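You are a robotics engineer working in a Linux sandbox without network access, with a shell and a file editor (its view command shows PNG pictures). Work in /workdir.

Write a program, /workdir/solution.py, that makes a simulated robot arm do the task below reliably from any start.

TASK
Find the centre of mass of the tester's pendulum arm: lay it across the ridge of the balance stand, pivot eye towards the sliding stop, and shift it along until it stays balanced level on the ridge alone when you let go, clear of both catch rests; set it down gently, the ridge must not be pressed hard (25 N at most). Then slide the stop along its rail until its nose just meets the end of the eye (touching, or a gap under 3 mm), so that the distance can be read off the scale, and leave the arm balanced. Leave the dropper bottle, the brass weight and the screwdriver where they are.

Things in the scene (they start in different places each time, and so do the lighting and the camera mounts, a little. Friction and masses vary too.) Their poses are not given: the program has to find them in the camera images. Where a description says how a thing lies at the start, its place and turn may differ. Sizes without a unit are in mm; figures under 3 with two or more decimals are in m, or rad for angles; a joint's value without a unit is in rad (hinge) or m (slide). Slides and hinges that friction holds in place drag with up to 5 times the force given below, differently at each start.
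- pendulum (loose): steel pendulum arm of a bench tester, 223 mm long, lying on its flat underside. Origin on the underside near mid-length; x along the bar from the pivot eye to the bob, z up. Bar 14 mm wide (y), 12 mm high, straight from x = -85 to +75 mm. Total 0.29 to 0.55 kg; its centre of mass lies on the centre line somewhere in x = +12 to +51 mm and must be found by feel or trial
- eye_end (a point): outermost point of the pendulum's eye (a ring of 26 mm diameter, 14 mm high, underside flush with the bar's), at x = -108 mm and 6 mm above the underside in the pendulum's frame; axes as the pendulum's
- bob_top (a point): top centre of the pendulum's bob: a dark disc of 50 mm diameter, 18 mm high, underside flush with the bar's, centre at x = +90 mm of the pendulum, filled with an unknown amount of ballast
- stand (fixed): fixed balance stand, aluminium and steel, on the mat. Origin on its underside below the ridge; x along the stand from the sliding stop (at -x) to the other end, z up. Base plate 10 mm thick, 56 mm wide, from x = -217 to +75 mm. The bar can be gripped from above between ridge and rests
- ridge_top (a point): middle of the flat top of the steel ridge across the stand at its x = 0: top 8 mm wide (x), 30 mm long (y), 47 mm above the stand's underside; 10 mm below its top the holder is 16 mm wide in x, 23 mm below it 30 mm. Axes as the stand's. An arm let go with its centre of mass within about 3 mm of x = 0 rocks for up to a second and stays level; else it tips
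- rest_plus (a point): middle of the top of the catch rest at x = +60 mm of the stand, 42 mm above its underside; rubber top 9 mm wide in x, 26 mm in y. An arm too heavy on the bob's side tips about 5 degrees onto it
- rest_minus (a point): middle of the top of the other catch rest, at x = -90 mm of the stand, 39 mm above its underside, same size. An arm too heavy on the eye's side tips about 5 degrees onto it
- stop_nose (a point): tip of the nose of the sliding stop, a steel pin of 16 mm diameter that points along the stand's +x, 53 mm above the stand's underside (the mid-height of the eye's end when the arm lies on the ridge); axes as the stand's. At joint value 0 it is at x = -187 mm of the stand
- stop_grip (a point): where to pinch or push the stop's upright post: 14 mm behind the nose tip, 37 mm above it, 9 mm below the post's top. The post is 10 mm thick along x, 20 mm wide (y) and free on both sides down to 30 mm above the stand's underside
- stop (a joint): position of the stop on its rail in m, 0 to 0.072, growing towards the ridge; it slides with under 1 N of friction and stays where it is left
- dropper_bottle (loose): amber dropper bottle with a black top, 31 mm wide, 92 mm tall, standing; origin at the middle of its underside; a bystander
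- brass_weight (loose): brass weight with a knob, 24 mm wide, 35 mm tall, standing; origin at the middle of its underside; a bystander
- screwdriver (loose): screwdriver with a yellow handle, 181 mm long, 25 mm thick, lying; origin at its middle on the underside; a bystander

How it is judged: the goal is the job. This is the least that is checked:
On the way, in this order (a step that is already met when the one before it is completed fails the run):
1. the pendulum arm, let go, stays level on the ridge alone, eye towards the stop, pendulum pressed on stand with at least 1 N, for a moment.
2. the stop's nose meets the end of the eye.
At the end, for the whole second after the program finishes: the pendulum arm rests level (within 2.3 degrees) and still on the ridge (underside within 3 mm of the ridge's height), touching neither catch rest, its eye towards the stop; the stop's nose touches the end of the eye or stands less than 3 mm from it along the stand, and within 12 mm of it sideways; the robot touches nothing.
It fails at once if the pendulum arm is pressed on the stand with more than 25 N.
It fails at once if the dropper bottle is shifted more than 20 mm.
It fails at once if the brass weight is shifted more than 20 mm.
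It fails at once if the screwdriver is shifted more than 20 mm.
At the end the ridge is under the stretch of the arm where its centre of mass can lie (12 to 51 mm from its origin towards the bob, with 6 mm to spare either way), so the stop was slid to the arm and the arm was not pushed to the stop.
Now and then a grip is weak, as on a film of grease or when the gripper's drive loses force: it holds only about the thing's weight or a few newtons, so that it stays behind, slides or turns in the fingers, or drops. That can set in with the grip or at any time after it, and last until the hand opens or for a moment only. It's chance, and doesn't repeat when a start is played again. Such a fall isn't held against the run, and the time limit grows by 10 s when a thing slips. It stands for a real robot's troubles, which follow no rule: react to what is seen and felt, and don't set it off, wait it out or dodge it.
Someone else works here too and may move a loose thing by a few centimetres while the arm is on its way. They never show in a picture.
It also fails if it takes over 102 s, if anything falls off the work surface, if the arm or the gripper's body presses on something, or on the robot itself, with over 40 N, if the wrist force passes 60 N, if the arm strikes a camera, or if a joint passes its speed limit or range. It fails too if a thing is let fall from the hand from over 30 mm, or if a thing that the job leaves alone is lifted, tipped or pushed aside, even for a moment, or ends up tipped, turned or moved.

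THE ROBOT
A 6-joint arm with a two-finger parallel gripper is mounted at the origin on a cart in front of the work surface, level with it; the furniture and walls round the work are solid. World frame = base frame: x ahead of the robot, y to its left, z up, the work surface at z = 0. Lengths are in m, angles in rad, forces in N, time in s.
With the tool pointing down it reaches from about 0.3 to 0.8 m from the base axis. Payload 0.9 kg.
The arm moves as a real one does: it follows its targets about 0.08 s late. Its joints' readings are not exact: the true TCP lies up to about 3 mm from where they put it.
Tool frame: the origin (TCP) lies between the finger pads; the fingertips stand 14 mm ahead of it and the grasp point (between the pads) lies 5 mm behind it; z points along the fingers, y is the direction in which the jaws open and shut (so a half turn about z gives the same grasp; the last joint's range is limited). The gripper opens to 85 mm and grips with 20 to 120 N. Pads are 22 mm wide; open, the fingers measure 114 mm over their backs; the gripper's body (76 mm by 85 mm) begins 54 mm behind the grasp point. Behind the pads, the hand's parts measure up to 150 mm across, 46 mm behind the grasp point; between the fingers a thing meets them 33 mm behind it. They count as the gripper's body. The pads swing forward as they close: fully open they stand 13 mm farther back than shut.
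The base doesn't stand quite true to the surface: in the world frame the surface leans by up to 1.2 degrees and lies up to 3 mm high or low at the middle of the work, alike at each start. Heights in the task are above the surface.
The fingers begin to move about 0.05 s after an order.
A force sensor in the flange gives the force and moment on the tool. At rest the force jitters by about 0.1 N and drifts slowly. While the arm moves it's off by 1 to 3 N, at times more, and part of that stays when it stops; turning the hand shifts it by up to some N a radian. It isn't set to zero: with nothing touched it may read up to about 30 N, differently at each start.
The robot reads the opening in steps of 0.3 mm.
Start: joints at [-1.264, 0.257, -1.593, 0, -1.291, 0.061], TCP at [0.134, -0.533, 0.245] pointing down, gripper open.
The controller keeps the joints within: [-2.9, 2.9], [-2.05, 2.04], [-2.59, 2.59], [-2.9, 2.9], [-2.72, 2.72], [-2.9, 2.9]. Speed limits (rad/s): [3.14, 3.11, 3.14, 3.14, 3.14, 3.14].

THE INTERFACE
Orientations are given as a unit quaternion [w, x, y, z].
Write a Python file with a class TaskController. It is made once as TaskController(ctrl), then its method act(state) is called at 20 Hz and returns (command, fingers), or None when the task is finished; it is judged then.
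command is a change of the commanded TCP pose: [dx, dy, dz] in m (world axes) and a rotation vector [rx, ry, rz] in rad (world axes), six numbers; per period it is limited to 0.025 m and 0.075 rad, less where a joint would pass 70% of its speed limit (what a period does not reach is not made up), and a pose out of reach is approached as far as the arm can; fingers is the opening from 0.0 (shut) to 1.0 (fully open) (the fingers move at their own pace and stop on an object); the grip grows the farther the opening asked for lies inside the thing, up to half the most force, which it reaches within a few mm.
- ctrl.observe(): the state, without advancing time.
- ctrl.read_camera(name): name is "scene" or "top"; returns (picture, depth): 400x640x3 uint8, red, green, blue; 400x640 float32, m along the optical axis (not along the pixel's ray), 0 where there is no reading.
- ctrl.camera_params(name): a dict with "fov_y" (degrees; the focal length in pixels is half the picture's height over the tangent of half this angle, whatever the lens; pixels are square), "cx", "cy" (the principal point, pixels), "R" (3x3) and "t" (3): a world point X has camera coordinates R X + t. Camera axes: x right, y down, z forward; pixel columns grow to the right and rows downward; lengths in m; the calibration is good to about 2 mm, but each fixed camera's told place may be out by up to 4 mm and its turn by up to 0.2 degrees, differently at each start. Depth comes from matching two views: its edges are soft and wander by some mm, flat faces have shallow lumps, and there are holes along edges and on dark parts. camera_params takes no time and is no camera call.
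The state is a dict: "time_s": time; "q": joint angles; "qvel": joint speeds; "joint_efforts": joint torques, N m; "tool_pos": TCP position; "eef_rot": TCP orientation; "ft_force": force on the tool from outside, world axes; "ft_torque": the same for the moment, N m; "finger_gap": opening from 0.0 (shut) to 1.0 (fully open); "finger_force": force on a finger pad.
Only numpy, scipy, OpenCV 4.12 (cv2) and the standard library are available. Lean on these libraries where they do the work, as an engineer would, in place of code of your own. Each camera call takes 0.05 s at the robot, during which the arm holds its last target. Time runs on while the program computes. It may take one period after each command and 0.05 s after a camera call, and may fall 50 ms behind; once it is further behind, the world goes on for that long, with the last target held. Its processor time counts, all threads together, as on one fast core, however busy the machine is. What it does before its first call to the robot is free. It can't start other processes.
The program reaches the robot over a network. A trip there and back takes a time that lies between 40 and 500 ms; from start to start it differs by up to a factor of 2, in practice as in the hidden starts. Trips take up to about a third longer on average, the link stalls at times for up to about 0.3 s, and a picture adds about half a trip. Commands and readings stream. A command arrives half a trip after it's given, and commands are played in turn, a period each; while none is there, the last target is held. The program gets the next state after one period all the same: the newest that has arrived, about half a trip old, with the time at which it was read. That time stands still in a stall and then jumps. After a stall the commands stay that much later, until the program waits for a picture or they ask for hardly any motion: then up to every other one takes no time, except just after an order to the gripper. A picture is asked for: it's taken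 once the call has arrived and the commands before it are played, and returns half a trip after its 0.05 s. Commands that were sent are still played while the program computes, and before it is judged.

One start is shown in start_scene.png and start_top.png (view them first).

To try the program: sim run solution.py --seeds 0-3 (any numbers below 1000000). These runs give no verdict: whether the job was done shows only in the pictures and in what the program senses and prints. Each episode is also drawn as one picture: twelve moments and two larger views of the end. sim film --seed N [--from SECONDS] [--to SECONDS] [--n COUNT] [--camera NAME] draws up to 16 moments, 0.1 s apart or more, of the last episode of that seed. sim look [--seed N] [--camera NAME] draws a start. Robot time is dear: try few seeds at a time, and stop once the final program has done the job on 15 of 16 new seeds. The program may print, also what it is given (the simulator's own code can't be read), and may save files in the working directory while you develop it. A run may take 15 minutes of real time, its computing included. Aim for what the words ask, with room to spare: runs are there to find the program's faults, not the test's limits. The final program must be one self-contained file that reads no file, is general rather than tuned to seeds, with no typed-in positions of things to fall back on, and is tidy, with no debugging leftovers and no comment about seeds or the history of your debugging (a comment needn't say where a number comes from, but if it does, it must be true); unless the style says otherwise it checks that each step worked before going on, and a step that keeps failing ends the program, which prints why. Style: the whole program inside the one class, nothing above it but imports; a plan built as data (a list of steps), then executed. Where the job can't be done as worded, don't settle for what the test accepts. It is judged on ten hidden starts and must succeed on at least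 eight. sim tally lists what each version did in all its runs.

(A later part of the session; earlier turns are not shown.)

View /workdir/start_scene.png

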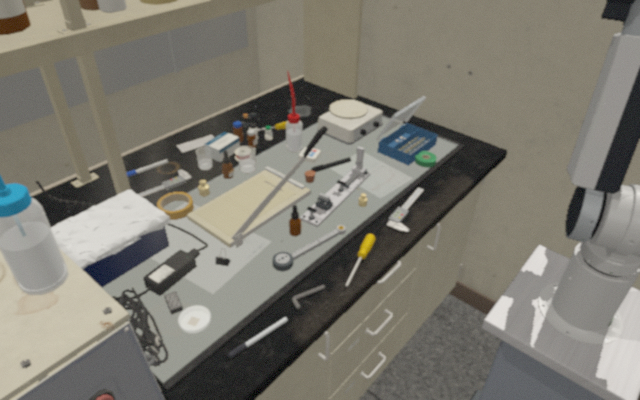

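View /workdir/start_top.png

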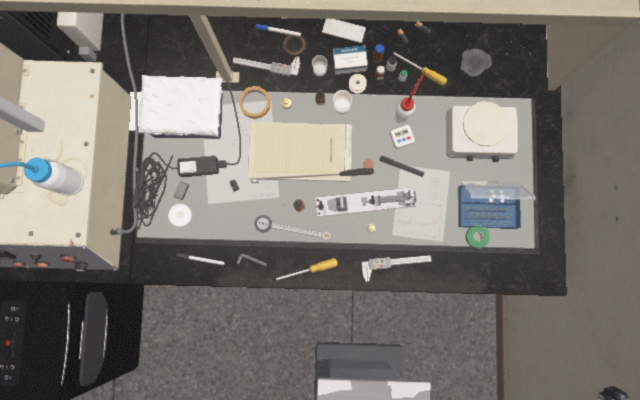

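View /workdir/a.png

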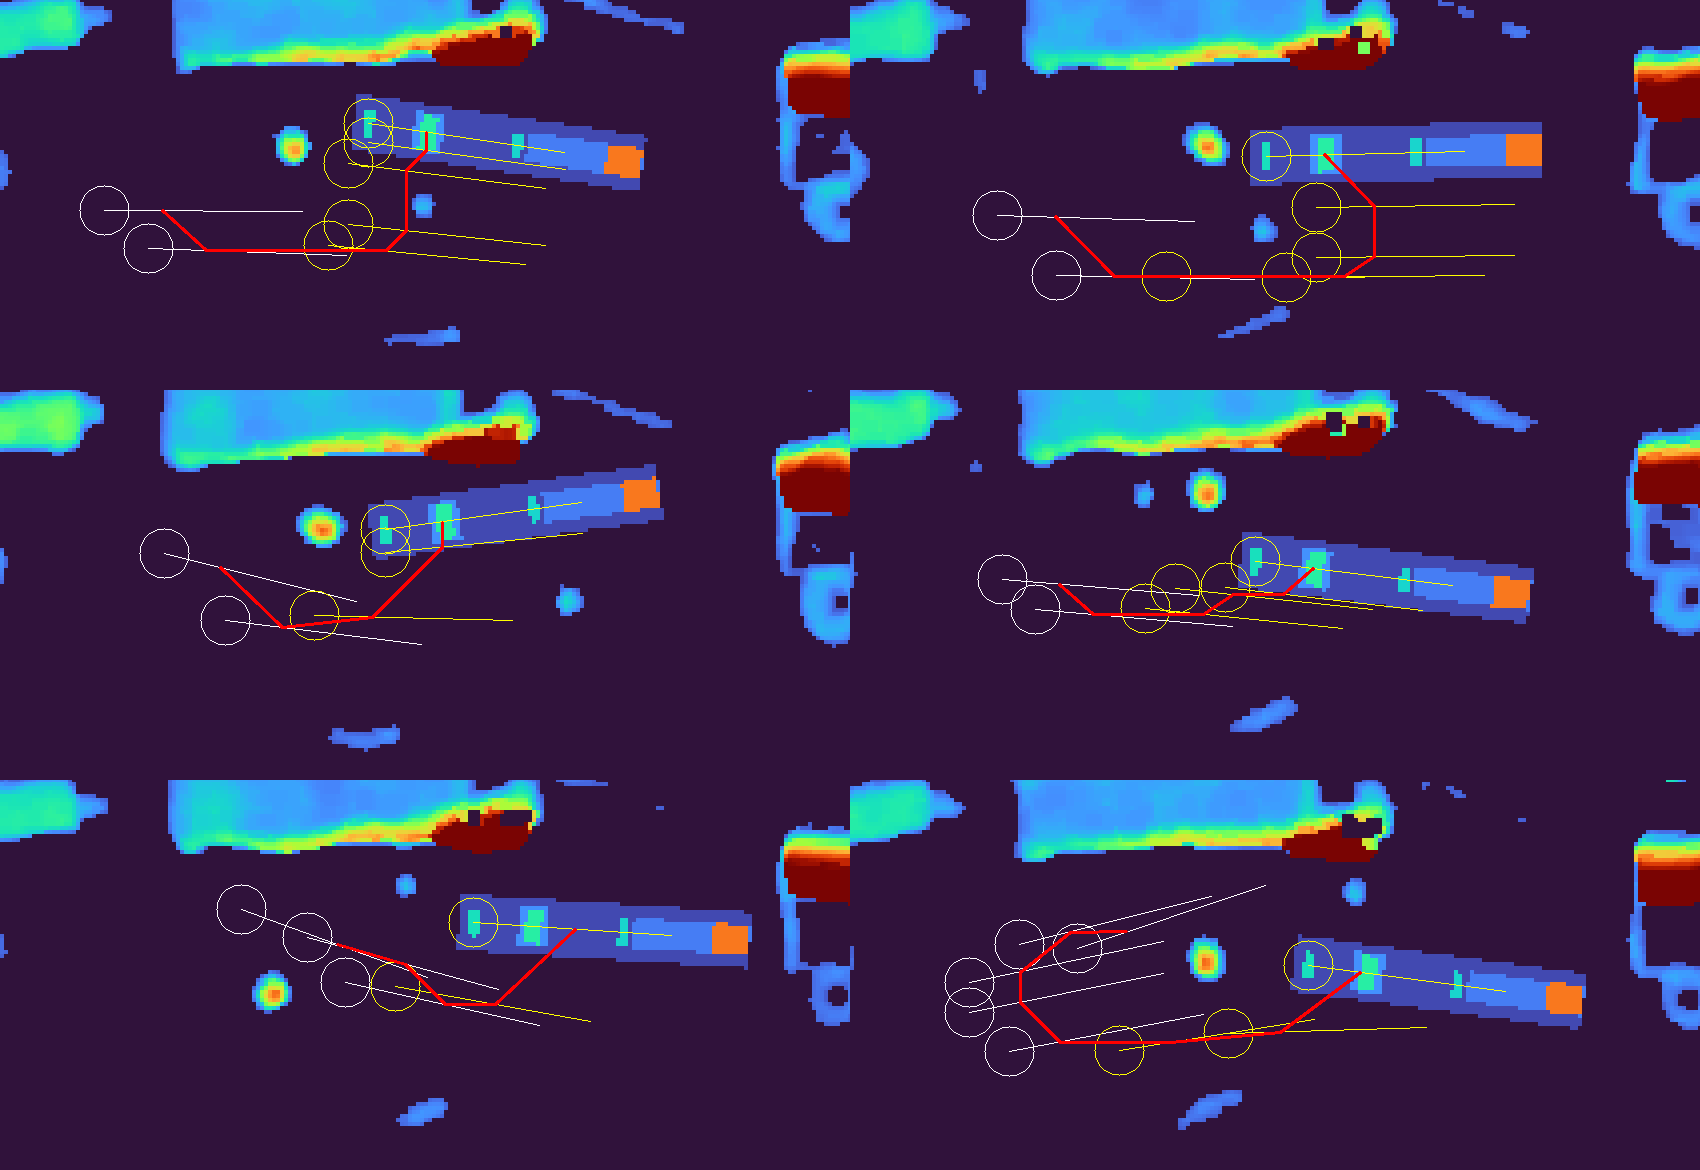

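```bash
cd /workdir; mkdir -p logs; cat > wrap.txt <<'E'

import pickle
_Base = TaskController
class TaskController(_Base):
    def __init__(s, ctrl):
        super().__init__(ctrl)
        s.log=[]; s.pics=[]; s.id='%04d'%(abs(s.cameras['top']['t'].sum())*1e7%10000); print('id',s.id); s.cur=None
        s.cam0={n:ctrl.camera_params(n) for n in s.cameras}
    def photograph(s,name,count):
        d=super().photograph(name,count); s.pics.append((s.state['time_s'],name,s.images[name].astype(np.float16),d.astype(np.float32))); return d
    def act(s,st):
        r=super().act(st)
        g=s.program; names=[]
        while g is not None and hasattr(g,'gi_code'): names.append(g.gi_code.co_name); g=g.gi_yieldfrom
        if names[1:2]!=s.cur: s.cur=names[1:2]; print('   > %.1f'%st['time_s'],s.cur,'shift',(s.shift*1e3).round(1))
        s.log.append(('/'.join(names[1:]),st,s.position.copy(),s.opening))
        if r is None or (st['time_s']>100.5 and len(s.log)%10==0):
            pickle.dump(dict(log=s.log,pics=s.pics,cams=s.cameras,cam0=s.cam0,stand=s.stand,plane=s.plane,shift=s.shift,home=s.post_home,arm=s.arm),open('/workdir/logs/%s.pkl'%s.id,'wb'))
        return r
E
cat > lg.py <<'E'
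import pickle,numpy as np,sys
np.set_printoptions(suppress=True,linewidth=200)
d=pickle.load(open('logs/%s.pkl'%sys.argv[1],'rb'));t0,t1,k=map(float,sys.argv[2:5])
for i,(tag,st,p,f) in enumerate(d['log']):
    if i%k==0 and t0<=st['time_s']<=t1:print('%.2f'%st['time_s'],tag[-28:],(st['tool_pos']*1e3).round(2),((p-st['tool_pos'])*1e3).round(1),st['ft_force'].round(1),(st['ft_torque']*1e3).round(0),round(st['finger_gap']*85,1),round(st['finger_force'],1))
E
cat solution.py wrap.txt > dev.py; sim run dev.py --seeds 3
```

```text
seed 3: ran (79.53 s, 0.83 s of it while the program computed)
  peaks (forces smoothed over 0.04 s; joint_speed as a share of its limit): {'wrist_N': 15.05, 'joint_speed': 0.33}; upsets: ['pendulum was moved 25 mm at 19.5 s']
  printed:
    id 5152
    stand score 0.8858579993247986
    offsets [-3.  -1.3 -2.4]
    {'eye': [0.95, 0.69], 'bob': [0.97, 0.67, 0.61]}
    span 0.18464963420892294
    align [[2.6, 4.8, 0.0], [1.9, 4.6, 0.0]]
       > 0.0 ['survey'] shift [0. 0. 0.]
       > 3.3 ['home_stop'] shift [0. 0. 0.]
       > 14.4 ['find_arm'] shift [-0.1  2.6  0. ]
    {'eye': [0.95, 0.69], 'bob': [0.97, 0.68, 0.67, 0.61]}
    span 0.18465419122598858
       > 17.1 ['grip_arm'] shift [-0.1  2.6  0. ]
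     22.5 s  'grip the arm' failed: the arm is no longer where it was seen
       > 22.5 ['find_arm'] shift [-0.1  2.6  0. ]
    {'eye': [0.94, 0.69], 'bob': [0.98, 0.67, 0.63, 0.61]}
    span 0.1844036997908339
       > 27.3 ['grip_arm'] shift [-0.1  2.6  0. ]
       > 41.8 ['lift_arm'] shift [-0.1  2.6 -6.6]
    hold 0.0001593497348962601 0.0005375276319662489
    rises [np.float64(-0.0016012881375396387)]
     44.0 s  weight 3.43 N, centre of mass at x = 22.8 mm
       > 44.0 ['carry_arm'] shift [ 0.5  2.6 -6.6]
    hold 0.001226829937603005 9.710677288400503e-05
    rises [np.float64(-0.0006527284211930579), np.float64(-0.0017001300991974777)]
       > 50.2 ['set_down'] shift [ 0.6  2.6 -6.6]
    second weighing (np.float64(3.153388205558163), np.float64(-0.01335995580581445)) 0.017005192401537143
       > 57.5 ['check_balance'] shift [ 0.6  2.6 -6.4]
    {'eye': [0.94, 0.69], 'bob': [0.97, 0.67, 0.63, 0.61]}
    bob scene score 0.89978975
    eye scene score 0.9141694
    undersides {0.09: np.float64(0.048195185981089975), -0.095: np.float64(0.047637777198328526)}
    pitch 0.17263335522030127
    span 0.1848695936238634
     61.1 s  ridge under x = 23.3 mm, bob end +0.0 degrees up
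       > 61.1 ['slide_stop'] shift [ 0.6  2.6 -6.4]
     75.0 s  stop at 54.5 mm, gap 1.2 mm
       > 75.0 ['check_result'] shift [ 0.6  2.6 -6.4]
    {'eye': [0.94, 0.69], 'bob': [0.97, 0.67, 0.64, 0.63, 0.61]}
    bob scene score 0.8982015
    eye scene score 0.9070864
    undersides {0.09: np.float64(0.04823238331212878), -0.095: np.float64(0.04757825410386331)}
    pitch 0.20258833994511055
    span 0.18491957219713365
     77.1 s  the arm is level, gap 1.2 mm
     77.1 s  done
       > 77.1 [] shift [ 0.6  2.6 -6.4]
seed 3 drawn, picture: /workdir/pics/film_8_3.png
1 run
```

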